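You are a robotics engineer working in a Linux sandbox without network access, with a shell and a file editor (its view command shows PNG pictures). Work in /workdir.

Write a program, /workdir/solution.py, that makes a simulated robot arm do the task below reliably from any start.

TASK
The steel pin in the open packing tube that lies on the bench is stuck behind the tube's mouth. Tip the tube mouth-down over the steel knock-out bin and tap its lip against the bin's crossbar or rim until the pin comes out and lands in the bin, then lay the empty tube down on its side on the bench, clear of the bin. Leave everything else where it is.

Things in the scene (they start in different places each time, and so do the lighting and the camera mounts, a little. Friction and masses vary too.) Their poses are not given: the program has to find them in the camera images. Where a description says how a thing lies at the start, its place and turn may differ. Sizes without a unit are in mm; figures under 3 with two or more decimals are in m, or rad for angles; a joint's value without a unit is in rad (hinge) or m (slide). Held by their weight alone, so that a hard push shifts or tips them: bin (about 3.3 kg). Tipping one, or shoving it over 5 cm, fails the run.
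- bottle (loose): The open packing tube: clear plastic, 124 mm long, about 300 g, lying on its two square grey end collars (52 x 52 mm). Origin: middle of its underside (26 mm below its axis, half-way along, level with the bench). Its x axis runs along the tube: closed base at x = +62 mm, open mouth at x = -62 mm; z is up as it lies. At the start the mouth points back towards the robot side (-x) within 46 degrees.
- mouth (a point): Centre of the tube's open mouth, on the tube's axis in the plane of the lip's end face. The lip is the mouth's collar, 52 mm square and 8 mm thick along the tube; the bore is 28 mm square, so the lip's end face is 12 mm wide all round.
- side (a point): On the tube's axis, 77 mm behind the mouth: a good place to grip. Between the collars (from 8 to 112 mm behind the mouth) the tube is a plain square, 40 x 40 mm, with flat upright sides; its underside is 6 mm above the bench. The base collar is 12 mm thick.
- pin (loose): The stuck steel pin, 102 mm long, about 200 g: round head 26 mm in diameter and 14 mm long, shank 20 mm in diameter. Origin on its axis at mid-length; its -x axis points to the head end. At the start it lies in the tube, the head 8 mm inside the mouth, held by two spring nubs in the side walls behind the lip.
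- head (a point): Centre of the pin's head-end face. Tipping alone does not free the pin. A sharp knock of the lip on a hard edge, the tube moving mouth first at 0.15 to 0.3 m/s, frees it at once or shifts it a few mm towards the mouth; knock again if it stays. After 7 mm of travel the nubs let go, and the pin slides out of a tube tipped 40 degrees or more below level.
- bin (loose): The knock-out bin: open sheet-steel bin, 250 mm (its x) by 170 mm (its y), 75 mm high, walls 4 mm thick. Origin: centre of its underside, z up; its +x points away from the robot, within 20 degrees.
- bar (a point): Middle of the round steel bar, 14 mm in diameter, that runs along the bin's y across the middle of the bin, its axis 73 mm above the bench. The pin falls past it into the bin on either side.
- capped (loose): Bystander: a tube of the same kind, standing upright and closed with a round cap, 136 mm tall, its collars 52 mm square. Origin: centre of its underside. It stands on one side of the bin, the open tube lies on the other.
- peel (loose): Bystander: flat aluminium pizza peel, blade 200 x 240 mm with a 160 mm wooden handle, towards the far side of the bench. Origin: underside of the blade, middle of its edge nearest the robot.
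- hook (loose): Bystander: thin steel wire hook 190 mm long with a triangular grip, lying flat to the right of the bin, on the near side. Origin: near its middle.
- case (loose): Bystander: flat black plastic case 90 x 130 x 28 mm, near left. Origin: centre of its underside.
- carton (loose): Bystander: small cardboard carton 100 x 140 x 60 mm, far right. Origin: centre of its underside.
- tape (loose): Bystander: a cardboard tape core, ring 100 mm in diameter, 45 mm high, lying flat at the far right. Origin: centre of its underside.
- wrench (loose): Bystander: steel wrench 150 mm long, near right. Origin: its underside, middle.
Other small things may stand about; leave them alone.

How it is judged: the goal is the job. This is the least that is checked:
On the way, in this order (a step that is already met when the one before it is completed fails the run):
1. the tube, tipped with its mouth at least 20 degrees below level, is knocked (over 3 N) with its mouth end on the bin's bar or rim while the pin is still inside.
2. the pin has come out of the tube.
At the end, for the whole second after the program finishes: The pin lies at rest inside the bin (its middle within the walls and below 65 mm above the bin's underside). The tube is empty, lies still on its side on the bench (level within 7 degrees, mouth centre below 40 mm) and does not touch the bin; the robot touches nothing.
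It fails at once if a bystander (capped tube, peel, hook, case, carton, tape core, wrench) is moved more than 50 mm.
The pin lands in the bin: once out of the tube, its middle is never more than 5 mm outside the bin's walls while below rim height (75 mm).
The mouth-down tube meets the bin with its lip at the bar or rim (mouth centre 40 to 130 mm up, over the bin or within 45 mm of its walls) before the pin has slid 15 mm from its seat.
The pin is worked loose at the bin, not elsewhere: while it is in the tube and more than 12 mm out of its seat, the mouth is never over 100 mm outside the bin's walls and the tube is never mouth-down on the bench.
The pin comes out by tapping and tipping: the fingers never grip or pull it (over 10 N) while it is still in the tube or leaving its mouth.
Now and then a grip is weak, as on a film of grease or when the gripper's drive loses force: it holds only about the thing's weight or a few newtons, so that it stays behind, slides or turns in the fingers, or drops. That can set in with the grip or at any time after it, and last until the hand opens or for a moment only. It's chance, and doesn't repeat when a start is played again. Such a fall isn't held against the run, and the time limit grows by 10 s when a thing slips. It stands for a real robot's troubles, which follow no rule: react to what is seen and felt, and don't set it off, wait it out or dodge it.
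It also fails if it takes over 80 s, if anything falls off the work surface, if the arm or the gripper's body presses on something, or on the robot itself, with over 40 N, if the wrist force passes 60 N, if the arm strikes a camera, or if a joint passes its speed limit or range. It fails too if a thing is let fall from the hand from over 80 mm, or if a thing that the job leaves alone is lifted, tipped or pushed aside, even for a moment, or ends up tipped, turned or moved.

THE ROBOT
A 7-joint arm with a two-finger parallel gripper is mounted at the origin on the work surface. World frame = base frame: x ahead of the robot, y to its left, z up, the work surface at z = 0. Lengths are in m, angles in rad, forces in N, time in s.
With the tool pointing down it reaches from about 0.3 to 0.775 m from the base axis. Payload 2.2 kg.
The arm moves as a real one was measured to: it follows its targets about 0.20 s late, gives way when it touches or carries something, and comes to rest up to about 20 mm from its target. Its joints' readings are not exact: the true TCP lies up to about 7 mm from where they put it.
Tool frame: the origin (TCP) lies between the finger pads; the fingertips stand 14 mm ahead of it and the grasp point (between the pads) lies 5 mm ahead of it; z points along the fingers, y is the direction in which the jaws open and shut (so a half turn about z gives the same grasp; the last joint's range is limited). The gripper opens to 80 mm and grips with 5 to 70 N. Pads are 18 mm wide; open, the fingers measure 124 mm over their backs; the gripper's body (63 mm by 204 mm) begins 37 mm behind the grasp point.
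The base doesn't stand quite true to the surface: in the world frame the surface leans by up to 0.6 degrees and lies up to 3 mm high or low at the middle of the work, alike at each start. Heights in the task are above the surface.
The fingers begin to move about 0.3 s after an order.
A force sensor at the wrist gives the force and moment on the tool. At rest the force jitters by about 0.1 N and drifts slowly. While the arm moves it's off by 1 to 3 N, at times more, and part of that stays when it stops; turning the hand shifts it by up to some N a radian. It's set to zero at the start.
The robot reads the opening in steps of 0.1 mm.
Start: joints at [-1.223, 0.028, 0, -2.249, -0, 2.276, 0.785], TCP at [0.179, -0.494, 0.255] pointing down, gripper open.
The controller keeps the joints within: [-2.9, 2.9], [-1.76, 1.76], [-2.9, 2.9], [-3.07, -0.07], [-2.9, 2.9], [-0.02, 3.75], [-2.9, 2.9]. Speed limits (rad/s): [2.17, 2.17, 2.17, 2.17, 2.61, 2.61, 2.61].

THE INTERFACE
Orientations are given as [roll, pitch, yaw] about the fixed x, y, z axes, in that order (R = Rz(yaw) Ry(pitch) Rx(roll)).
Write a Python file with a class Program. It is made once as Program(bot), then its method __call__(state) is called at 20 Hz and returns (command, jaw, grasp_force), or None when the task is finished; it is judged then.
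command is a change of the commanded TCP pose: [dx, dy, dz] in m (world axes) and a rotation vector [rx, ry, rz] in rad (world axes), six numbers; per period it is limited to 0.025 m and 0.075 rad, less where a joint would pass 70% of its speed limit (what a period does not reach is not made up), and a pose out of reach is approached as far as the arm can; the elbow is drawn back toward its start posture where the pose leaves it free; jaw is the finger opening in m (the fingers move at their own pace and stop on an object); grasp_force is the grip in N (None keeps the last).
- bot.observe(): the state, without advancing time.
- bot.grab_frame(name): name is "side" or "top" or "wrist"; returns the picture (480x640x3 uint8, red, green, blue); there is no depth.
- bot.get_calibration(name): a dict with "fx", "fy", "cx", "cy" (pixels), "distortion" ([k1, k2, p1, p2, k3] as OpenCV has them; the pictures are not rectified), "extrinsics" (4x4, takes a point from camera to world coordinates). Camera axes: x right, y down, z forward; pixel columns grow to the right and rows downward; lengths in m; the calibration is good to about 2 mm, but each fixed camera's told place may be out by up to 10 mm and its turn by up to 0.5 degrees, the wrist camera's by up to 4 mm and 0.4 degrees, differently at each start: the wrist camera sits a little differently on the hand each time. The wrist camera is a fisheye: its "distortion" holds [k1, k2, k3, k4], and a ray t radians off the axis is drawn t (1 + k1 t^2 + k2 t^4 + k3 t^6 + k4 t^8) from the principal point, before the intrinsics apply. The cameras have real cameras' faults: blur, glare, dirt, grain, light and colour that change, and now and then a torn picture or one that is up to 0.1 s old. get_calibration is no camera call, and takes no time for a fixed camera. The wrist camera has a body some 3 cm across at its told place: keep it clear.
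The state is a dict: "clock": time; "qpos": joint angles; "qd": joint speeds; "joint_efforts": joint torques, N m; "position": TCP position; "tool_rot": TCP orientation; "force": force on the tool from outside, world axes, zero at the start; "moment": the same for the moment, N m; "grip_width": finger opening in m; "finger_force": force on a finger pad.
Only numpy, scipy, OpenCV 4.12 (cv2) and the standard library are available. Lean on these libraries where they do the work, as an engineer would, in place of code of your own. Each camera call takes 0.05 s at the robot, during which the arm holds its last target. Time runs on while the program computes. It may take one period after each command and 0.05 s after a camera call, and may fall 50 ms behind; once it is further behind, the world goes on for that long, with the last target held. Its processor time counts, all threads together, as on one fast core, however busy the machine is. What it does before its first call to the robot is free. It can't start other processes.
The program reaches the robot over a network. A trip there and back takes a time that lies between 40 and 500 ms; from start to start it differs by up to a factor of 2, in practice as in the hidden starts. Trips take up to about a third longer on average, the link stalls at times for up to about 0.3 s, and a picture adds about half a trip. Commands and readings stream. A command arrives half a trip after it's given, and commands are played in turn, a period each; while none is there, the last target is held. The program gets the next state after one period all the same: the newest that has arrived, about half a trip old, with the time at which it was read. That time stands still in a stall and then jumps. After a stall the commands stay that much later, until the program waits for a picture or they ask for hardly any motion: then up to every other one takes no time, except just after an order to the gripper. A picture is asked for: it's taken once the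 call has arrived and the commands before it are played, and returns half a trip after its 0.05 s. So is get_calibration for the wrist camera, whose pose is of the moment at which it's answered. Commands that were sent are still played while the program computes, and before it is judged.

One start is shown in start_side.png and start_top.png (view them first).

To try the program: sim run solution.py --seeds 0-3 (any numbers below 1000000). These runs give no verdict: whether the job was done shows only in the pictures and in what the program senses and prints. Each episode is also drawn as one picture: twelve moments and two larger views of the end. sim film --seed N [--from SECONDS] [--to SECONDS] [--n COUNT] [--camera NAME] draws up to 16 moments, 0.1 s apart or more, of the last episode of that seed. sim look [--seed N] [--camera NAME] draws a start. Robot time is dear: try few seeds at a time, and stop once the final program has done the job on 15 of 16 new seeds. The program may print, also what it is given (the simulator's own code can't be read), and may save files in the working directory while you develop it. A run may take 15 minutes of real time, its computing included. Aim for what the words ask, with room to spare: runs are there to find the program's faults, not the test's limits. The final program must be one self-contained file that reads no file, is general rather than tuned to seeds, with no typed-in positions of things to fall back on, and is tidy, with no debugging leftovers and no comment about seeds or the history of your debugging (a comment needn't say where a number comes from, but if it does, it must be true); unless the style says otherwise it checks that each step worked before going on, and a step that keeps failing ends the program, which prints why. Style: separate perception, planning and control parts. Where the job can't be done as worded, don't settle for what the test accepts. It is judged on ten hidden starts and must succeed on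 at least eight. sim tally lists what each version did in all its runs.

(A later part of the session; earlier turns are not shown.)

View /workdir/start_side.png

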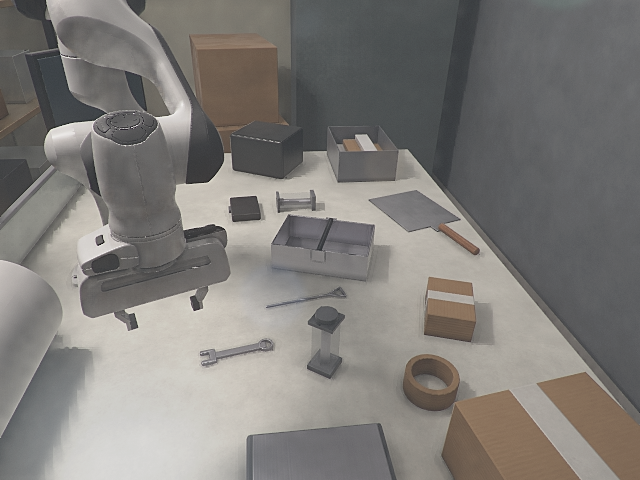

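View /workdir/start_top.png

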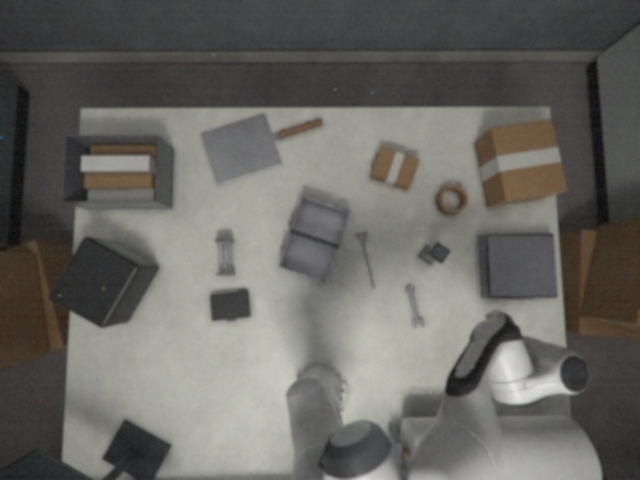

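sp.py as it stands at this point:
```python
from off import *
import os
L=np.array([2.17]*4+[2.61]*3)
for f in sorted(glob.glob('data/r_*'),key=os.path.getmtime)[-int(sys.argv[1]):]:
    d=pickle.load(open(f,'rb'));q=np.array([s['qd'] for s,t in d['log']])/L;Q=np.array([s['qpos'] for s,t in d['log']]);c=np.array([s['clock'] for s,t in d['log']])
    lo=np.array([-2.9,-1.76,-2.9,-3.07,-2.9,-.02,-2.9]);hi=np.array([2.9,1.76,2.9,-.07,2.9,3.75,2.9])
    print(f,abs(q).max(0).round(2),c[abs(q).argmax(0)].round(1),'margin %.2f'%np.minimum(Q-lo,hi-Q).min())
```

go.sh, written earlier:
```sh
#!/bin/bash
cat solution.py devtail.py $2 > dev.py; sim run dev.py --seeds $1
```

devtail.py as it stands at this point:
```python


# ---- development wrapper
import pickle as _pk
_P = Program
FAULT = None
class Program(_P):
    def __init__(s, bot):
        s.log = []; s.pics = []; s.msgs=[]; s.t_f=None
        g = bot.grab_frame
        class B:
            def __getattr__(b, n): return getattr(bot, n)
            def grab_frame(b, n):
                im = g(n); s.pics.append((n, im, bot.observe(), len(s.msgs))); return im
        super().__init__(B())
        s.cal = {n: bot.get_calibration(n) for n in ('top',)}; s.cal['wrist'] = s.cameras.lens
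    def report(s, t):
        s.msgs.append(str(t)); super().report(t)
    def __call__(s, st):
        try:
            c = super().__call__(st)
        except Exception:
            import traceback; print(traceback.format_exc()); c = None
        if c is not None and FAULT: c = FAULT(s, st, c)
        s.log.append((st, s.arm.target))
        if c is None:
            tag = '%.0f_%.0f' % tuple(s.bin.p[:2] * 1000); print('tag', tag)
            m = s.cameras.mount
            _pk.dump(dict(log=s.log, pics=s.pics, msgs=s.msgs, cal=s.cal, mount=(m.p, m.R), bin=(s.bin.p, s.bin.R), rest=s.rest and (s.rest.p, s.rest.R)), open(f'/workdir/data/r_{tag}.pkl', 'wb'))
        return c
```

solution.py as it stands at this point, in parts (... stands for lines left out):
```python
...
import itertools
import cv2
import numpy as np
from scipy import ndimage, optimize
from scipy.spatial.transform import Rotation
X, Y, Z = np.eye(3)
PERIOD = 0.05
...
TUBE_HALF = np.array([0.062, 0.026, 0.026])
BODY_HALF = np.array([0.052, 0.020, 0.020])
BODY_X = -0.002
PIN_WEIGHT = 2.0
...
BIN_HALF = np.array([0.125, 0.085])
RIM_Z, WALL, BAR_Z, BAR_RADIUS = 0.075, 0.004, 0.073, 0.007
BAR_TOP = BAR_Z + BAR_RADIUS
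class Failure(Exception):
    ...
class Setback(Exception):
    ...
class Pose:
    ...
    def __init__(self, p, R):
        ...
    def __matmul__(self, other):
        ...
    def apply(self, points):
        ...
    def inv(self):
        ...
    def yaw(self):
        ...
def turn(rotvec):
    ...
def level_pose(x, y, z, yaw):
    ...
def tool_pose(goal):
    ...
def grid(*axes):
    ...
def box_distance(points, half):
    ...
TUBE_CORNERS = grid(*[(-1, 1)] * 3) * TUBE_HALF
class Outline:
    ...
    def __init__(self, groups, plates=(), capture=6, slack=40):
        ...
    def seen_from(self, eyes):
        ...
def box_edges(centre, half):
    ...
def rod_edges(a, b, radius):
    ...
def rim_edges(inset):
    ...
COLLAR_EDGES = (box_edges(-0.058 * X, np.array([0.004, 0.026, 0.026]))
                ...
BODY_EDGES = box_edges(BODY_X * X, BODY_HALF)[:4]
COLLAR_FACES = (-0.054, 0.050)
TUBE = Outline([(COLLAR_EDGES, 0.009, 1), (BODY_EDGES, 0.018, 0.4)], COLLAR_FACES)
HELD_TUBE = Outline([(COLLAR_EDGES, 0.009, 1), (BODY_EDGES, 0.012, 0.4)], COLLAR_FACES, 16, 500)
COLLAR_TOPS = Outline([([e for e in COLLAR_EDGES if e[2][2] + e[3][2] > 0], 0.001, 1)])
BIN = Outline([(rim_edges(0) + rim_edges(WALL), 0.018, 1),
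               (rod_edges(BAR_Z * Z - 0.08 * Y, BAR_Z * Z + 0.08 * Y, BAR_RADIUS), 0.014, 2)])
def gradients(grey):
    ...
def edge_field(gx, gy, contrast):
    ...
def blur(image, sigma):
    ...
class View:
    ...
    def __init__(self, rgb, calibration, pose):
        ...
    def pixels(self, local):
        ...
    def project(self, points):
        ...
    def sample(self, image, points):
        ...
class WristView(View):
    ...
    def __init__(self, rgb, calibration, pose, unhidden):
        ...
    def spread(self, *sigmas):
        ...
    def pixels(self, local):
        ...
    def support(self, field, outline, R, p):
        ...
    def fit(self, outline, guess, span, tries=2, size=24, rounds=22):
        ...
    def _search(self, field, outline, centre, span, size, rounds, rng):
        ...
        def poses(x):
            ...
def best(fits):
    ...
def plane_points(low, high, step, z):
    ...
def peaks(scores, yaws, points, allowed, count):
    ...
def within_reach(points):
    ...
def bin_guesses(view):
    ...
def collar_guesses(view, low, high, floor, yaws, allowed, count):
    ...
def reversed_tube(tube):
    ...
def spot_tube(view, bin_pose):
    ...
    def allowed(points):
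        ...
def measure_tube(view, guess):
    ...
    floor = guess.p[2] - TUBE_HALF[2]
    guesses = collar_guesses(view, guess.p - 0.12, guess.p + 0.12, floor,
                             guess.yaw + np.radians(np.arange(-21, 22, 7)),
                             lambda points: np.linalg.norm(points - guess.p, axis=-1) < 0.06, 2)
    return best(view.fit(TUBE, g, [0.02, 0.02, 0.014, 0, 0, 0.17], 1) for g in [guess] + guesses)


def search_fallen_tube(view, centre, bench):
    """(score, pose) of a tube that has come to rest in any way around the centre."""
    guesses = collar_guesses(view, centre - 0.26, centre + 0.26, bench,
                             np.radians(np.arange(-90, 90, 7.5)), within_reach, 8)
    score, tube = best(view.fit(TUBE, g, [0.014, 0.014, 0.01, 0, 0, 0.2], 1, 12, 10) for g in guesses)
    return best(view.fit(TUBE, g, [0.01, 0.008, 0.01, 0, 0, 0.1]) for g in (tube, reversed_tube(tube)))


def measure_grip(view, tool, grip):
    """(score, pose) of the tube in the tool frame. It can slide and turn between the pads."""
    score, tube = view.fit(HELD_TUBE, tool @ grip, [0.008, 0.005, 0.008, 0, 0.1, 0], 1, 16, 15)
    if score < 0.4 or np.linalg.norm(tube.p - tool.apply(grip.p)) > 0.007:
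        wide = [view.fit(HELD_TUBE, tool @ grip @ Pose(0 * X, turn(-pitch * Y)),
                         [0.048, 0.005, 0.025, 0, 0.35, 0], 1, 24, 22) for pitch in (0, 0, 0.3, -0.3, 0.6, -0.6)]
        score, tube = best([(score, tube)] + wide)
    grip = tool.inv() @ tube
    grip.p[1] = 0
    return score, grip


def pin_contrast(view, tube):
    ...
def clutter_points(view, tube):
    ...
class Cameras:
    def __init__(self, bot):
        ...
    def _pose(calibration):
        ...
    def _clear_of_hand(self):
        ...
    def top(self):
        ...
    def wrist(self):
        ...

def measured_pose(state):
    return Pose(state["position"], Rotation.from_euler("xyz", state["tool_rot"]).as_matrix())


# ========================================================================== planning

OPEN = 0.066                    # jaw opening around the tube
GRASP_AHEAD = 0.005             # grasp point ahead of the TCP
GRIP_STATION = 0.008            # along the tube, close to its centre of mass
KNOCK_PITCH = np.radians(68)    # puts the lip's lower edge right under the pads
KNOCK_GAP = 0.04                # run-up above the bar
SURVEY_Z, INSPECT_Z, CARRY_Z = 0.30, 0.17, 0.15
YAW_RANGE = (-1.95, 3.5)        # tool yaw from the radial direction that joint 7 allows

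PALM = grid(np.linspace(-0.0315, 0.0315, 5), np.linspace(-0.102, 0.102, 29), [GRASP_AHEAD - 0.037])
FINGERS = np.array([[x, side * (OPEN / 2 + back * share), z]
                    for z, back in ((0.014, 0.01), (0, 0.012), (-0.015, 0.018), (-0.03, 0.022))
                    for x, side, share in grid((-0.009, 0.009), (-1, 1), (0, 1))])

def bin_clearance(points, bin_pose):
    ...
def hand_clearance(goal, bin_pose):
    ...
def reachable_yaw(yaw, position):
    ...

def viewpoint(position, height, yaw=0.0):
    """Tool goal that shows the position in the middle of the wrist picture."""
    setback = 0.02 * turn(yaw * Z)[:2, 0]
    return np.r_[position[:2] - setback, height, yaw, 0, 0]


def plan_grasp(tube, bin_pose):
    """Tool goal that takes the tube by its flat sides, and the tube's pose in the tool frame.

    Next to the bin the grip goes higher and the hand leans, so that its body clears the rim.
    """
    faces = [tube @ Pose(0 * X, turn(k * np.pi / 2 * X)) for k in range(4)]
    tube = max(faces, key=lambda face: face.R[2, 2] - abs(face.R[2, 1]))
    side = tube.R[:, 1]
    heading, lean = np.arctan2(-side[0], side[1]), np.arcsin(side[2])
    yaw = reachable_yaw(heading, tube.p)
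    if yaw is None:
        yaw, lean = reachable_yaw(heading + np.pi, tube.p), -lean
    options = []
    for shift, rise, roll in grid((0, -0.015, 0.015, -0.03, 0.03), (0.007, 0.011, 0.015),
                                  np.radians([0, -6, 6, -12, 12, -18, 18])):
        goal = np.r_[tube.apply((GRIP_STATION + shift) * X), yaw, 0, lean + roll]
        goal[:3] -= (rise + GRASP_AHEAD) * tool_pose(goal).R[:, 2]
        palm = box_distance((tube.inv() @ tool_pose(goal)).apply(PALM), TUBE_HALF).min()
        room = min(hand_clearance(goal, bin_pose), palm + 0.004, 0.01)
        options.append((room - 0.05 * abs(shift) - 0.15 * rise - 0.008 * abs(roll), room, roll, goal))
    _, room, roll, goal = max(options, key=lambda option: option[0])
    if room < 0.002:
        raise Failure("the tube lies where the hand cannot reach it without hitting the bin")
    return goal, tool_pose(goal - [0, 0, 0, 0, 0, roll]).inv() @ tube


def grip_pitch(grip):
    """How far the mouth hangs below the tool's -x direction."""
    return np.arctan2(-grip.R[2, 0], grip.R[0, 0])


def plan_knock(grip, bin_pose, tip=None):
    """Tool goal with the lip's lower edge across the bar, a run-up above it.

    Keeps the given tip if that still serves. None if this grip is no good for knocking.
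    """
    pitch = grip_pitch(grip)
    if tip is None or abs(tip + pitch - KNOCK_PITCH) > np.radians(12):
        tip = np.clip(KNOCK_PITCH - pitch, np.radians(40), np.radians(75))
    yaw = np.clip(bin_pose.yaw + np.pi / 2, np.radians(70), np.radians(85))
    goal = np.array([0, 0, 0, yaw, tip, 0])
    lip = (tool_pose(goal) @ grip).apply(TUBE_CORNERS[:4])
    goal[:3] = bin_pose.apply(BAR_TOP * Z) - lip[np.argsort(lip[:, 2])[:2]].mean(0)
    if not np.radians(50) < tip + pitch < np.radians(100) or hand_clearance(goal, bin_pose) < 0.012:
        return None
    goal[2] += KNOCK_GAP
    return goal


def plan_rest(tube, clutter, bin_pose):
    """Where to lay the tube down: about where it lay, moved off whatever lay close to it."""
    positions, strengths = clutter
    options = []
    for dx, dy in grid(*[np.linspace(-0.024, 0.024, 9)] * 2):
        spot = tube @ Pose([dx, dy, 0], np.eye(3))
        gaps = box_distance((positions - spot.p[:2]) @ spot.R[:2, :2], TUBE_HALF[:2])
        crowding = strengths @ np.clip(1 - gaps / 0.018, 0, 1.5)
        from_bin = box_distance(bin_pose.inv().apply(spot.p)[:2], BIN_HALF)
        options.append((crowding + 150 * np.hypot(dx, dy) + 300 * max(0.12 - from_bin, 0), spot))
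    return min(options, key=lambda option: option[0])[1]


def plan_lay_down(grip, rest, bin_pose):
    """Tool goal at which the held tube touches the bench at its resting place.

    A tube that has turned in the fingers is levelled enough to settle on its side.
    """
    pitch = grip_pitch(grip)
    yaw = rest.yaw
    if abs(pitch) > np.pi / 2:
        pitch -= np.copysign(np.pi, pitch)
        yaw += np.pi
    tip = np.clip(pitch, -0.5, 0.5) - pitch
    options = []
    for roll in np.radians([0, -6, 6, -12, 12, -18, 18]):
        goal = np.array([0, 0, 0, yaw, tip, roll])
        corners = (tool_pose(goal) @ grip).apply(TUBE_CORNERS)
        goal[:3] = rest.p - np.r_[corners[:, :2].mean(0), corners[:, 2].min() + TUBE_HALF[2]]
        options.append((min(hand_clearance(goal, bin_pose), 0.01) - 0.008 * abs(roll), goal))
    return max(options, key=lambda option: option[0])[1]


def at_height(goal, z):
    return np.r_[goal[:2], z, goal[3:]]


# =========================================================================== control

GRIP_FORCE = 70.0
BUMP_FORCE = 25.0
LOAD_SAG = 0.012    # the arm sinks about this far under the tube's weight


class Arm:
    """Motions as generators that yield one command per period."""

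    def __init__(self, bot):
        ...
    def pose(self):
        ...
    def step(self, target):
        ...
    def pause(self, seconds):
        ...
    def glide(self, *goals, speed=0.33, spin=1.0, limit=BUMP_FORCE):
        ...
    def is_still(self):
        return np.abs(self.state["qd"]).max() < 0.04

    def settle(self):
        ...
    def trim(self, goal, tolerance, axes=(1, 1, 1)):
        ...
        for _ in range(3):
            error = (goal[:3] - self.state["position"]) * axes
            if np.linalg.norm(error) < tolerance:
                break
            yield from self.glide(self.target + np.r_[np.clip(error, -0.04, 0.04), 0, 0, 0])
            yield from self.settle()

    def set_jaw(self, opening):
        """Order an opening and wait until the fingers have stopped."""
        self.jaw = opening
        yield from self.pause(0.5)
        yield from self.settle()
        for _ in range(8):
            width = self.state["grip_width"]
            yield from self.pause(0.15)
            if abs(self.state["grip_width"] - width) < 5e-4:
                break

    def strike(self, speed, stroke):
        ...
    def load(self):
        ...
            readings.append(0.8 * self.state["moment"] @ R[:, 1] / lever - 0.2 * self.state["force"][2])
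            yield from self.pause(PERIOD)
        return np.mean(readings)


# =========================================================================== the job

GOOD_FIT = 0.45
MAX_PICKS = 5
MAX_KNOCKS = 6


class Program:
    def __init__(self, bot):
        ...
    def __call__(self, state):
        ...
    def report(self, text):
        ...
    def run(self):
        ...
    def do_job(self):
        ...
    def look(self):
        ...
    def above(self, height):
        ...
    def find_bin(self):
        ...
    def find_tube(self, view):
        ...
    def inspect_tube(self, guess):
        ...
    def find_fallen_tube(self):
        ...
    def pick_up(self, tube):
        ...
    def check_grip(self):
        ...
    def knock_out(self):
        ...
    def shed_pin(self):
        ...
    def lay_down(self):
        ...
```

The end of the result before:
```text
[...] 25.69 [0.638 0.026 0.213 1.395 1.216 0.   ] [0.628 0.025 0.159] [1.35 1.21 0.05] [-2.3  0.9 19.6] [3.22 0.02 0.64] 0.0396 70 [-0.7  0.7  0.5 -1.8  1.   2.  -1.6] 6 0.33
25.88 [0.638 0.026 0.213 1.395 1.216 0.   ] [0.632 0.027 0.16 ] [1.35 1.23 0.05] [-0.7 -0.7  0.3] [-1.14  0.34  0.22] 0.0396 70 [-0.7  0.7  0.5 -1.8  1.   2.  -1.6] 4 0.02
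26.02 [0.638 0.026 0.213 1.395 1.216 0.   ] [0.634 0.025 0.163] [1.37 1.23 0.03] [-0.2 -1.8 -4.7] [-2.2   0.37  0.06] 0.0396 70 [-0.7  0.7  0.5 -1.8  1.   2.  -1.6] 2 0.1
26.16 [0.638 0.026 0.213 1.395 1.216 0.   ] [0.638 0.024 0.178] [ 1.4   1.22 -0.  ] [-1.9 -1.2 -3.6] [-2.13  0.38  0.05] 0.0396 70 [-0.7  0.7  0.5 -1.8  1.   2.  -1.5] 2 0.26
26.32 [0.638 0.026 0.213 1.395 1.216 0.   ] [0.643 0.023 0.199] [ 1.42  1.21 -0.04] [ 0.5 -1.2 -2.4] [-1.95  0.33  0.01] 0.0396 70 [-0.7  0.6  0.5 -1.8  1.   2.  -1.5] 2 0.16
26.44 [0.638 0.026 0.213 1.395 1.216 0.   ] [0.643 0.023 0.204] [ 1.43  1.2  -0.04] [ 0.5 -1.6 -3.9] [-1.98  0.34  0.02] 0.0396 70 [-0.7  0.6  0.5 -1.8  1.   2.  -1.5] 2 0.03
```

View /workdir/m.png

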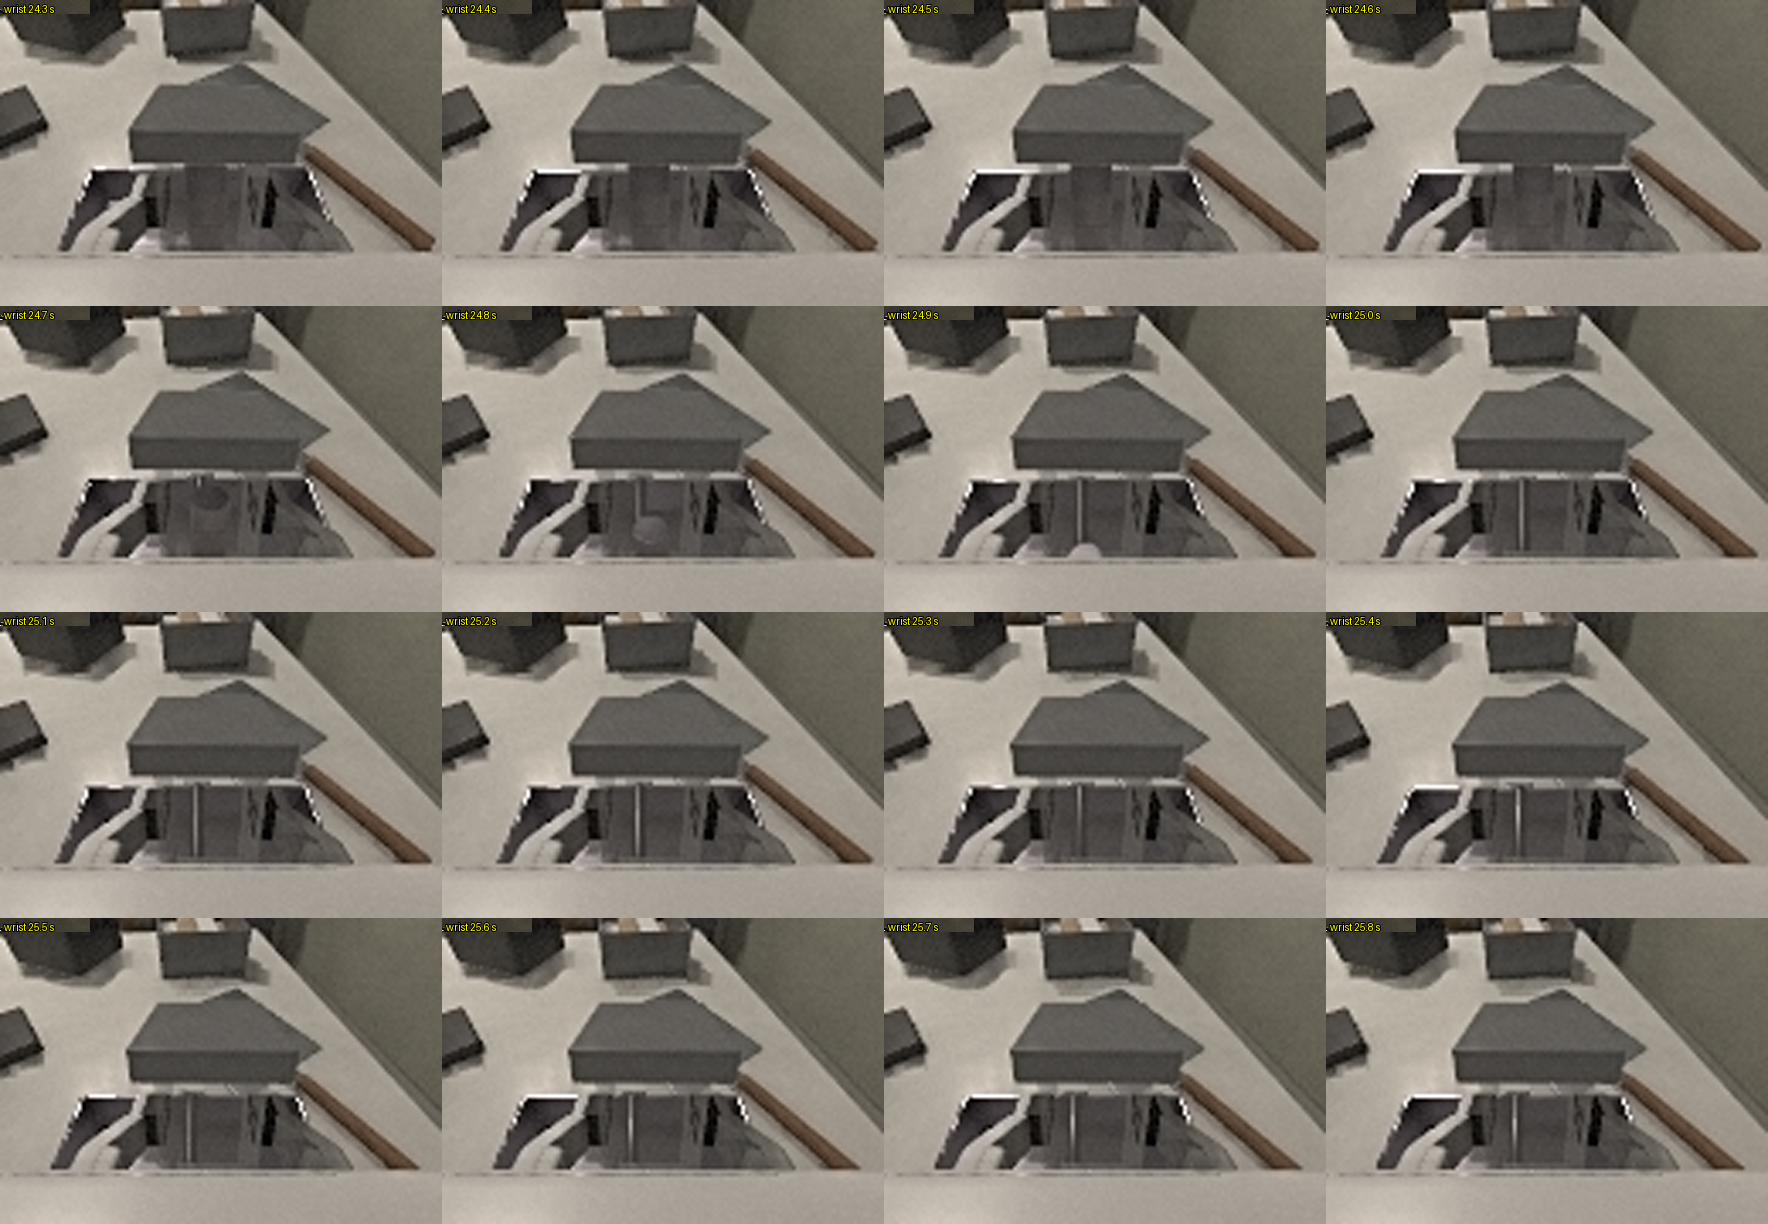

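```bash
cd /workdir; python3 - <<'E'
s=open('solution.py').read()
def rep(a,b,n=1):
    global s
    assert s.count(a)>=1,a
    s=s.replace(a,b)
def between(a,b,new):
    global s
    i=s.index(a);j=s.index(b,i) if b else len(s)
    s=s[:i]+new+s[j:]
rep("OPEN = 0.066 ","OPEN = 0.072 ")
rep("[0.008, 0.005, 0.008, 0, 0.1, 0], 1, 16, 15)","[0.008, 0.005, 0.008, 0.08, 0.1, 0], 1, 16, 15)")
between("def plan_grasp","def grip_pitch",'''def plan_grasp(tube, bin_pose):
    """Tool goal that takes the tube by its flat sides, and the tube's pose in the tool frame.

    Next to the bin the grip goes higher and the hand leans, so that its body clears the rim.
    """
    faces = [tube @ Pose(0 * X, turn(k * np.pi / 2 * X)) for k in range(4)]
    tube = max(faces, key=lambda face: face.R[2, 2] - 2 * abs(face.R[2, 1]))
    side = tube.R[:, 1]
    heading, lean = np.arctan2(-side[0], side[1]), np.arcsin(side[2])
    yaw = reachable_yaw(heading, tube.p)
    if yaw is None:
        yaw, lean = reachable_yaw(heading + np.pi, tube.p), -lean
    options = []
    for shift, rise, roll in grid((0, -0.015, 0.015, -0.03, 0.03), (0.007, 0.01, 0.013), ROLLS):
        goal = np.r_[tube.apply((GRIP_STATION + shift) * X), yaw, 0, lean + roll]
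        goal[:3] -= (rise + GRASP_AHEAD) * tool_pose(goal).R[:, 2]
        palm = box_distance((tube.inv() @ tool_pose(goal)).apply(PALM), TUBE_HALF).min()
        room = min(hand_clearance(goal, bin_pose), palm + 0.004, ENOUGH_ROOM)
        options.append((room - 0.15 * abs(shift) - 0.25 * rise - 0.015 * abs(roll), room, goal))
    _, room, goal = max(options, key=lambda option: option[0])
    if room < 0.001:
        raise Failure("the tube lies where the hand cannot reach it without hitting the bin")
    return goal, tool_pose(goal).inv() @ tube


''')
rep("YAW_RANGE =","ENOUGH_ROOM = 0.007             # between the hand and the bin\nROLLS = np.radians([0, -4, 4, -8, 8, -12, 12, -16, 16])\nYAW_RANGE =")
between("def plan_knock","def plan_rest",'''def has_slipped(before, after):
    """Whether the tube has slid or turned in the fingers by more than a sound grip allows."""
    return np.linalg.norm(after.p - before.p) > 0.014 or abs(grip_pitch(after) - grip_pitch(before)) > 0.25


def plan_knock(grip, bin_pose, tip):
    """Tool goal with the lip's lower edge across the bar, a run-up above it."""
    yaw = np.clip(bin_pose.yaw + np.pi / 2, np.radians(70), np.radians(85))
    goal = np.array([0, 0, 0, yaw, tip, 0])
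    lip = (tool_pose(goal) @ grip).apply(TUBE_CORNERS[:4])
    goal[:3] = bin_pose.apply((BAR_TOP + KNOCK_GAP) * Z) - lip[np.argsort(lip[:, 2])[:2]].mean(0)
    return goal


def knock_tip(grip):
    """The tool tip for knocking with this grip, or None if the grip is no good for it."""
    tip = KNOCK_PITCH - grip_pitch(grip)
    usable = np.radians(35) < tip < np.radians(85) and grip.apply(-TUBE_HALF[0] * X)[0] < -0.04
    return min(tip, np.radians(72)) if usable else None


''')
between("def plan_lay_down","def at_height",'''def plan_lay_down(grip, rest, bin_pose):
    """Tool goals at which the held tube first touches its resting place, and is let go.

    A tube that hangs steeply in the fingers is set on its lower end and leant over
    until it is sure to settle on its side.
    """
    yaw = rest.yaw
    if abs(grip_pitch(grip)) > np.radians(110):
        grip = reversed_tube(grip)
        yaw = reachable_yaw(yaw + np.pi, rest.p) or yaw + np.pi / 2
        rest = level_pose(*rest.p, yaw)
    pitch = grip_pitch(grip)
    steep = abs(pitch) > np.radians(45)
    tip = -np.copysign(0.45, pitch) if steep else 0.0
    hinge = grip.inv().apply(GRASP_AHEAD * Z)
    edge = np.array([-np.copysign(TUBE_HALF[0], pitch), 0, -TUBE_HALF[2]])

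    def goal_for(tube_pitch, roll):
        goal = np.r_[rest.apply(edge + turn(-tube_pitch * Y) @ (hinge - edge)), yaw, tip, roll]
        goal[:3] -= GRASP_AHEAD * tool_pose(goal).R[:, 2]
        return goal

    final_pitch = np.copysign(0.6, pitch) if steep else pitch
    flat = np.arcsin(-grip.R[2, 1])
    roll = max(flat + ROLLS, key=lambda r: min(hand_clearance(goal_for(final_pitch, r), bin_pose), ENOUGH_ROOM)
               - 0.015 * abs(r - flat))
    return goal_for(np.clip(pitch, -1.3, 1.3), roll), goal_for(final_pitch, roll)


''')
between("    def glide","        overlaps",'''    def glide(self, *goals, speed=0.33, limit=BUMP_FORCE):
        """Move smoothly by way of the goals, each leg starting as the last one slows down."""
        origin = self.target
        legs = np.diff([origin, *goals], axis=0)
        spans = 1.5 * np.maximum(np.maximum(np.linalg.norm(legs[:, :3], axis=1) / speed,
                                            np.linalg.norm(legs[:, 3:] / TURN_RATES, axis=1)), 0.2)
''')
rep("LOAD_SAG = ","TURN_RATES = np.array([1.25, 0.72, 0.72])   # yaw, tip, roll: no joint nears its speed limit\nSTILL_RATES = np.array([0.12, 0.04, 0.12, 0.05, 0.12, 0.06, 0.12])  # the elbow may drift\nLOAD_SAG = ")
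rep('np.abs(self.state["qd"]).max() < 0.04','(np.abs(self.state["qd"]) < STILL_RATES).all()')
between("    def trim","    def set_jaw",'''    def allowing_for_lag(self, goal):
        """The target that should end at the goal, given how far the arm now rests from its own."""
        return goal + np.r_[np.clip(self.target[:3] - self.state["position"], -0.025, 0.025), 0, 0, 0]

    def trim(self, goal, tolerance, axes=(1, 1, 1)):
        """From rest, correct for the friction and sag that stop the arm short of the goal."""
        for _ in range(2):
            error = (goal[:3] - self.state["position"]) * axes
            if np.linalg.norm(error) < tolerance:
                break
            yield from self.glide(self.target + np.r_[np.clip(error, -0.04, 0.04), 0, 0, 0])
            yield from self.settle()

    def rise_to(self, z):
        """Go straight up, also when pressed against something."""
        if self.target[2] < z:
            yield from self.glide(at_height(self.target, z), speed=0.25, limit=np.inf)

''')
between("GOOD_FIT = 0.45",None,'''GOOD_FIT, LIKELY_FIT, HELD_FIT = 0.45, 0.27, 0.3
MAX_PICKS = 5
MAX_KNOCKS = 6


class Program:
    def __init__(self, bot):
        self.arm = Arm(bot)
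        self.cameras = Cameras(bot)
        self.bin = None         # pose of the bin
        self.rest = None        # pose in which to lay the tube down
        self.grip = None        # pose of the held tube in the tool frame
        self.first_grip = None  # the same as it should be
        self.steps = self.run()

    def __call__(self, state):
        self.arm.state = state
        return next(self.steps, None)

    def report(self, text):
        print(f"{self.arm.state['clock']:5.1f} s: {text}")

    def run(self):
        try:
            yield from self.do_job()
        except (Failure, Setback) as reason:
            self.report(f"stopping: {reason}")

    def do_job(self):
        view = yield from self.find_bin()
        tube, view = yield from self.find_tube(view)
        self.rest = plan_rest(tube, clutter_points(view, tube), self.bin)
        full_contrast = pin_contrast(view, tube)
        has_pin = True
        for _ in range(MAX_PICKS):
            knocked_out = False
            if (yield from self.attempt(self.pick_up(tube))) and has_pin:
                knocked_out = yield from self.attempt(self.knock_out())
            laid = self.arm.holding and (yield from self.attempt(self.lay_down()))
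            if self.arm.holding:
                raise Failure("the tube cannot be laid down")
            tube, view = yield from self.find_tube_again(self.rest if laid else tube)
            contrast = pin_contrast(view, tube) / full_contrast
            self.report(f"contrast {contrast:.2f} of {full_contrast:.2f}")
            has_pin = has_pin and contrast > (0.6 if knocked_out else 0.3)
            if not has_pin and lies_clear(tube, self.rest, self.bin):
                self.report("done: the tube is empty and lies on the bench")
                return
        raise Failure(f"the job is still not done after {MAX_PICKS} picks")

    def attempt(self, step):
        """Run a step. After a setback, lift the hand clear and return False."""
        try:
            yield from step
            return True
        except Setback as reason:
            self.report(reason)
        try:
            yield from self.arm.rise_to(self.above(CARRY_Z))
        except Setback as reason:
            self.report(reason)
        return False

    def above(self, height):
        return self.bin.p[2] + height

    # ---- looking

    def look(self):
        """A wrist picture taken with the arm at rest."""
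        for wait in (0.45, 0.15, 0.15):
            yield from self.arm.pause(wait)
            view, self.arm.state = self.cameras.wrist()
            if self.arm.is_still():
                break
        return view

    def find_bin(self):
        for guess in bin_guesses(self.cameras.top()):
            yield from self.arm.glide(viewpoint(guess.p - 0.02 * X, SURVEY_Z), speed=0.45)
            for _ in range(2):
                view = yield from self.look()
                score, self.bin = view.fit(BIN, guess, [0.04, 0.04, 0.015, 0, 0, 0.14])
                self.report(f"bin {score:.2f} {self.bin.p.round(3)}")
                if score > GOOD_FIT:
                    return view
        raise Failure("the bin was not found")

    def find_tube(self, view):
        """Spot the tube from above the bin or, failing that, from either side of it."""
        for side in (0, 0.28, -0.28):
            if side:
                yield from self.arm.rise_to(SURVEY_Z)
                yield from self.arm.glide(viewpoint(np.array([min(self.bin.p[0], 0.55), side]), SURVEY_Z))
                view = yield from self.look()
            score, guess = spot_tube(view, self.bin)
            self.report(f"spot {score:.2f} {guess.p.round(3)}")
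            if score > LIKELY_FIT:
                tube, close_view = yield from self.inspect_tube(guess, measure_tube)
                if tube is not None:
                    return tube, close_view
        raise Failure("the open tube was not found")

    def inspect_tube(self, guess, measure):
        """Look at the tube from close above. Its pose is None if it isn't there."""
        yaw = reachable_yaw(guess.yaw, guess.p)
        if yaw is None:
            yaw = reachable_yaw(guess.yaw + np.pi, guess.p)
        goal = viewpoint(guess.p, guess.p[2] + INSPECT_RISE, yaw)
        yield from self.arm.rise_to(goal[2] - 0.02)
        yield from self.arm.glide(goal)
        for _ in range(2):
            view = yield from self.look()
            score, tube = measure(view, guess)
            self.report(f"inspect {score:.2f} {tube.p.round(3)} {tube.R[:, 0].round(2)}")
            if score > GOOD_FIT:
                return tube, view
        return None, view

    def find_tube_again(self, expected):
        """Find the tube where it is expected or, if it fell, around where the hand lost it."""
        arm = self.arm
        arm.jaw = OPEN
        centre = arm.pose.p
        if np.linalg.norm((centre - expected.p)[:2]) < 0.06:
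            tube, view = yield from self.inspect_tube(expected, remeasure_tube)
            if tube is not None:
                return tube, view
        yield from arm.rise_to(self.above(0.2))
        for height in (0.24, SURVEY_Z):
            yield from arm.glide(viewpoint(centre, height))
            view = yield from self.look()
            score, guess = search_fallen_tube(view, centre, self.bin.p[2])
            self.report(f"fallen {score:.2f} {guess.p.round(3)}")
            if score > LIKELY_FIT:
                tube, view = yield from self.inspect_tube(guess, remeasure_tube)
                if tube is not None:
                    return tube, view
        raise Failure("the fallen tube was not found")

    def measure_grip(self):
        """Update how the tube sits in the fingers."""
        for _ in range(2):
            view = yield from self.look()
            score, grip = measure_grip(view, self.arm.pose, self.grip)
            self.report(f"grip {score:.2f} {grip.p.round(3)} {np.degrees(grip_pitch(grip)):.0f} roll {np.degrees(grip.R[2, 1]):.0f}")
            if score > HELD_FIT:
                self.grip = grip
                return
        self.report("the grip cannot be seen; going by its last measurement")

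    def require_sound_grip(self):
        if has_slipped(self.first_grip, self.grip):
            raise Setback("the tube has slipped in the fingers and needs a new grip")

    # ---- handling

    def pick_up(self, tube):
        arm = self.arm
        arm.jaw = OPEN
        goal, _ = plan_grasp(tube, self.bin)
        yield from arm.glide(at_height(goal, goal[2] + 0.06), speed=0.2)
        view = yield from self.look()
        score, closer = view.fit(TUBE, tube, [0.01, 0.01, 0.01, 0, 0, 0.08])
        self.report(f"closer {score:.2f} {closer.p.round(3)}")
        goal, self.grip = plan_grasp(closer if score > GOOD_FIT else tube, self.bin)
        self.first_grip = self.grip
        free = arm.state["force"][2]
        target = arm.allowing_for_lag(goal)
        yield from arm.glide(at_height(target, target[2] + 0.05), target, speed=0.12)
        yield from arm.settle()
        self.report(f"goal {goal.round(3)} off {(tool_pose(goal).inv().apply(arm.pose.p) * 1000).round(1)} f {arm.state['force'][2] - free:.1f}")
        if arm.state["force"][2] - free > 5:
            raise Setback("the hand came down on something")
        yield from arm.trim(goal, 0.004)
        yield from arm.set_jaw(0.0)
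        width = arm.state["grip_width"]
        if not 0.036 < width < 0.047:
            yield from arm.set_jaw(OPEN)
            raise Setback(f"the fingers closed to {width * 1000:.0f} mm, not on the tube's sides")
        arm.holding = True
        yield from arm.glide(at_height(arm.target, goal[2] + 0.05),
                             np.r_[goal[:2], max(self.above(CARRY_Z), goal[2] + 0.1), goal[3], 0, 0], speed=0.22)
        yield from self.measure_grip()

    def knock_out(self):
        """Tip the tube over the bar and knock until the pin's weight has gone."""
        arm = self.arm
        self.require_sound_grip()
        tip = knock_tip(self.grip)
        if tip is None:
            raise Setback("this grip is no good for knocking")
        goal = plan_knock(self.grip, self.bin, tip)
        hover = at_height(goal, goal[2] + LOAD_SAG)
        halfway = np.r_[(arm.target[:2] + goal[:2]) / 2, max(arm.target[2], hover[2] - 0.03), goal[3], 0, 0]
        yield from arm.glide(halfway, hover)
        yield from self.measure_grip()
        full = yield from arm.load()
        for count in range(MAX_KNOCKS):
            self.require_sound_grip()
            yield from arm.trim(plan_knock(self.grip, self.bin, tip), 0.008)
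            peak = yield from arm.strike(0.26 if count < 2 else 0.31, KNOCK_GAP + 0.038)
            yield from self.measure_grip()
            lost = full - (yield from arm.load())
            self.report(f"knock {count + 1}: about {peak:.0f} N, load down by {lost:.1f} N")
            if lost > 0.35 * PIN_WEIGHT:
                yield from self.shed_pin()
                if full - (yield from arm.load()) > 0.5 * PIN_WEIGHT:
                    return
        raise Setback(f"the pin is still in after {MAX_KNOCKS} knocks")

    def shed_pin(self):
        """A freed pin may stand on the bar: carry it off the bar and let it drop beside it."""
        aside = self.arm.target + np.r_[self.bin.R @ [-0.05, 0, 0], 0, 0, 0]
        yield from self.arm.glide(aside, at_height(aside, aside[2] + 0.02), speed=0.12)
        yield from self.arm.settle()

    def lay_down(self):
        arm = self.arm
        goal, _ = plan_lay_down(self.grip, self.rest, self.bin)
        start = arm.target
        level = np.r_[goal[:2], max(self.above(CARRY_Z), goal[2] + 0.06), start[3], 0, 0]
        if np.linalg.norm(goal[:2] - start[:2]) > 0.06:
            high = max(start[2], self.above(0.21))
            halfway = np.r_[(start[:2] + goal[:2]) / 2, high, start[3], 0.6 * start[4], 0]
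            yield from arm.rise_to(high - 0.01)
            yield from arm.glide(halfway, at_height(level, high - 0.02), np.r_[level[:3], goal[3], 0, 0])
            yield from self.measure_grip()
        touch, release = plan_lay_down(self.grip, self.rest, self.bin)
        near = at_height(touch, touch[2] + 0.03)
        yield from arm.glide(near, speed=0.2)
        yield from arm.settle()
        yield from arm.trim(near, 0.006, axes=(1, 1, 0))
        hanging = arm.state["force"][2]
        drop = arm.state["position"][2] - touch[2] + 0.01
        for _ in range(5):
            yield from arm.glide(at_height(arm.target, arm.target[2] - drop), speed=0.09)
            yield from arm.settle()
            self.report(f"touch {arm.state['force'][2] - hanging:.1f} {arm.state['position'][2] - touch[2]:.3f}")
            if arm.state["force"][2] - hanging > 2:
                break
            drop = 0.01
        else:
            raise Setback("the bench was not felt under the tube")
        if not np.allclose(touch, release):
            yield from arm.glide(arm.target + release - touch, speed=0.09, limit=np.inf)
        arm.holding = False
        yield from arm.set_jaw(OPEN)
''')
rep("SURVEY_Z, INSPECT_Z, CARRY_Z = 0.30, 0.17, 0.15","SURVEY_Z, CARRY_Z = 0.30, 0.15\nINSPECT_RISE = 0.145            # of the TCP over the tube's axis")
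rep("def at_height",'''def lies_clear(tube, rest, bin_pose):
    """Whether the tube lies flat on the bench at its resting place, off the bin."""
    outline = bin_pose.inv().apply(tube.apply(grid(np.linspace(-1, 1, 9), (-1, 1), [0]) * TUBE_HALF))
    return (abs(tube.R[2, 0]) < 0.08 and abs(tube.p[2] - rest.p[2]) < 0.01
            and np.linalg.norm(tube.p - rest.p) < 0.04 and box_distance(outline[:, :2], BIN_HALF).min() > 0.008)


def at_height''')
rep("def search_fallen_tube",'''def remeasure_tube(view, guess):
    """The same for a tube that has been let go, and may have ended up the other way round."""
    score, tube = measure_tube(view, guess)
    other_score, other = view.fit(TUBE, reversed_tube(tube), [0.008, 0.005, 0.006, 0, 0, 0.05], 1)
    print("flip", round(score, 2), round(other_score, 2))
    return best([(score, tube), (other_score - 0.01, other)])


def search_fallen_tube''')
open('solution.py','w').write(s)
t=open('devtail.py').read()
t=t.replace("        s.log.append","        if st['clock'] > 88: c = None\n        s.log.append").replace("if c is None:\n            tag","if c is None or (st['clock'] > 78 and not s.t_f == 'x' and not setattr(s, 't_f', 'x')):\n            tag")
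open('devtail.py','w').write(t)
E
./go.sh 5-6; ./go.sh 9-10; python3 sp.py 4
```

```text
seed 5: ran (47.81 s, 2.44 s of it while the program computed)
  peaks (forces smoothed over 0.04 s; joint_speed as a share of its limit): {'wrist_N': 20.56, 'joint_speed': 0.54}
  printed:
      3.9 s: bin 0.69 [0.639 0.03  0.001]
      3.9 s: spot 0.72 [0.528 0.273 0.017]
      6.8 s: inspect 0.67 [0.52  0.273 0.024] [ 0.74 -0.68  0.  ]
      8.6 s: closer 0.64 [0.518 0.276 0.023]
     10.2 s: goal [ 0.524  0.27   0.035 -0.745  0.     0.   ] off [ 0.4  2.5 -1.8] f -0.3
     13.1 s: grip 0.49 [-0.01   0.     0.007] -4 roll 0
     18.6 s: grip 0.50 [-0.009  0.     0.01 ] -0 roll -0
     20.9 s: grip 0.55 [-0.009  0.     0.013] 0 roll -1
     21.2 s: knock 1: about 18 N, load down by 0.1 N
     24.3 s: grip 0.57 [-0.01   0.     0.012] 0 roll 0
     24.5 s: knock 2: about 45 N, load down by -0.0 N
     26.5 s: grip 0.56 [-0.01   0.     0.012] 0 roll 0
     26.8 s: knock 3: about 19 N, load down by 0.0 N
     28.8 s: grip 0.58 [-0.009  0.     0.012] 1 roll 1
     29.1 s: knock 4: about 54 N, load down by 0.2 N
     31.0 s: grip 0.56 [-0.009  0.     0.012] 1 roll 1
     31.3 s: knock 5: about 33 N, load down by -0.0 N
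     33.3 s: grip 0.57 [-0.01   0.     0.013] 1 roll 1
     33.6 s: knock 6: about 23 N, load down by 0.1 N
     33.6 s: the pin is still in after 6 knocks
     39.1 s: grip 0.56 [-0.009  0.     0.011] -0 roll -1
     42.7 s: touch 6.6 0.002
    flip 0.73 0.55
     46.0 s: inspect 0.73 [0.521 0.288 0.024] [ 0.74 -0.68  0.  ]
     46.0 s: contrast 0.08 of 2.75
     46.0 s: done: the tube is empty and lies on the bench
    tag 639_30
seed 6: ran (35.73 s, 2.02 s of it while the program computed)
  peaks (forces smoothed over 0.04 s; joint_speed as a share of its limit): {'wrist_N': 19.24, 'joint_speed': 0.51}
  printed:
      3.5 s: bin 0.65 [0.508 0.048 0.007]
      3.5 s: spot 0.44 [0.565 0.201 0.032]
      6.0 s: inspect 0.64 [0.562 0.206 0.031] [ 0.96 -0.29  0.  ]
      7.7 s: closer 0.53 [0.561 0.208 0.03 ]
      9.2 s: goal [ 0.569  0.209  0.045 -0.284  0.    -0.209] off [-2.1  4.3 -1.5] f -0.1
     12.9 s: grip 0.49 [-0.01   0.     0.017] 1 roll -12
     17.8 s: grip 0.52 [-0.01   0.     0.017] 1 roll -11
     21.0 s: grip 0.50 [-0.011  0.     0.016] -2 roll -8
     21.3 s: knock 1: about 47 N, load down by 2.4 N
     27.6 s: grip 0.57 [-0.01   0.     0.017] -2 roll -8
     30.9 s: touch 5.7 0.001
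    flip 0.63 0.45
     34.0 s: inspect 0.63 [0.562 0.23  0.03 ] [ 0.96 -0.28  0.  ]
     34.0 s: contrast 0.13 of 1.33
     34.0 s: done: the tube is empty and lies on the bench
    tag 508_48
seed 5 drawn, picture: /workdir/pics/film_15_5.png
seed 6 drawn, picture: /workdir/pics/film_15_6.png
2 run
seed 9: ran (38.85 s, 2.11 s of it while the program computed)
  peaks (forces smoothed over 0.04 s; joint_speed as a share of its limit): {'wrist_N': 16.51, 'joint_speed': 0.58}
  printed:
      3.7 s: bin 0.68 [ 0.606 -0.087  0.006]
      3.7 s: spot 0.36 [0.584 0.389 0.025]
      7.7 s: inspect 0.56 [0.575 0.406 0.027] [ 0.85 -0.52  0.  ]
      9.4 s: closer 0.56 [0.572 0.409 0.026]
     11.2 s: goal [ 0.579  0.405  0.038 -0.545  0.     0.   ] off [-0.6  2.1 -0.8] f 0.3
     14.2 s: grip 0.54 [-0.008  0.     0.014] 2 roll -2
     19.3 s: grip 0.53 [-0.009  0.     0.013] 1 roll -0
     22.7 s: grip 0.55 [-0.009  0.     0.012] 1 roll 1
     23.0 s: knock 1: about 41 N, load down by 2.2 N
     29.8 s: grip 0.59 [-0.009  0.     0.013] 1 roll -1
     33.6 s: touch 4.9 -0.001
    flip 0.66 0.47
     37.0 s: inspect 0.66 [0.57  0.417 0.026] [ 0.86 -0.52  0.  ]
     37.0 s: contrast 0.08 of 1.62
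     37.0 s: done: the tube is empty and lies on the bench
    tag 606_-87
seed 10: ran (42.42 s, 2.52 s of it while the program computed)
  peaks (forces smoothed over 0.04 s; joint_speed as a share of its limit): {'wrist_N': 20.8, 'joint_speed': 0.45}
  printed:
      3.7 s: bin 0.68 [0.598 0.051 0.001]
      3.7 s: spot 0.60 [ 0.43  -0.277  0.026]
      7.1 s: inspect 0.65 [ 0.432 -0.275  0.032] [0.86 0.51 0.  ]
      8.8 s: closer 0.56 [ 0.433 -0.273  0.032]
     10.4 s: goal [ 0.44  -0.269  0.044  0.534  0.     0.   ] off [-1.5 -1.  -1. ] f -0.1
     13.2 s: grip 0.52 [-0.008  0.     0.016] 0 roll 3
     17.2 s: grip 0.47 [-0.009  0.     0.019] 1 roll 3
     19.4 s: grip 0.46 [-0.009  0.     0.018] 1 roll -0
     19.7 s: knock 1: about 48 N, load down by -0.2 N
     21.6 s: grip 0.47 [-0.009  0.     0.019] 1 roll 1
     21.9 s: knock 2: about 50 N, load down by -0.2 N
     23.8 s: grip 0.47 [-0.009  0.     0.019] 1 roll 1
     24.1 s: knock 3: about 25 N, load down by -0.2 N
     25.9 s: grip 0.46 [-0.009  0.     0.018] 1 roll -0
     26.2 s: knock 4: about 16 N, load down by -0.2 N
     28.2 s: grip 0.46 [-0.009  0.     0.019] 1 roll 1
     28.4 s: knock 5: about 18 N, load down by -0.1 N
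     30.3 s: grip 0.45 [-0.009  0.     0.02 ] 1 roll -1
     30.6 s: knock 6: about 18 N, load down by -0.1 N
     30.6 s: the pin is still in after 6 knocks
     34.2 s: grip 0.57 [-0.008  0.     0.015] -1 roll -1
     37.6 s: touch 4.9 -0.001
    flip 0.63 0.46
     40.7 s: inspect 0.63 [ 0.425 -0.274  0.031] [0.86 0.52 0.  ]
     40.7 s: contrast 0.06 of 2.23
     40.7 s: done: the tube is empty and lies on the bench
    tag 598_51
seed 9 drawn, picture: /workdir/pics/film_17_9.png
seed 10 drawn, picture: /workdir/pics/film_17_10.png
2 run
data/r_508_48.pkl [0.35 0.4  0.18 0.24 0.44 0.28 0.51] [ 2.1  5.2  2.   5.3 24.7 23.8 14.4] margin 0.44
data/r_639_30.pkl [0.32 0.24 0.18 0.28 0.43 0.25 0.54] [35.7  3.   2.2  2.9 35.7 34.6  5.7] margin 0.60
data/r_606_-87.pkl [0.42 0.22 0.21 0.39 0.51 0.33 0.58] [26.8 27.1 26.8 27.1 26.7 25.8 26.7] margin 0.67
data/r_598_51.pkl [0.29 0.27 0.18 0.25 0.32 0.22 0.45] [ 2.1 39.6  2.   2.8 15.2 39.6 33.4] margin 0.56
```

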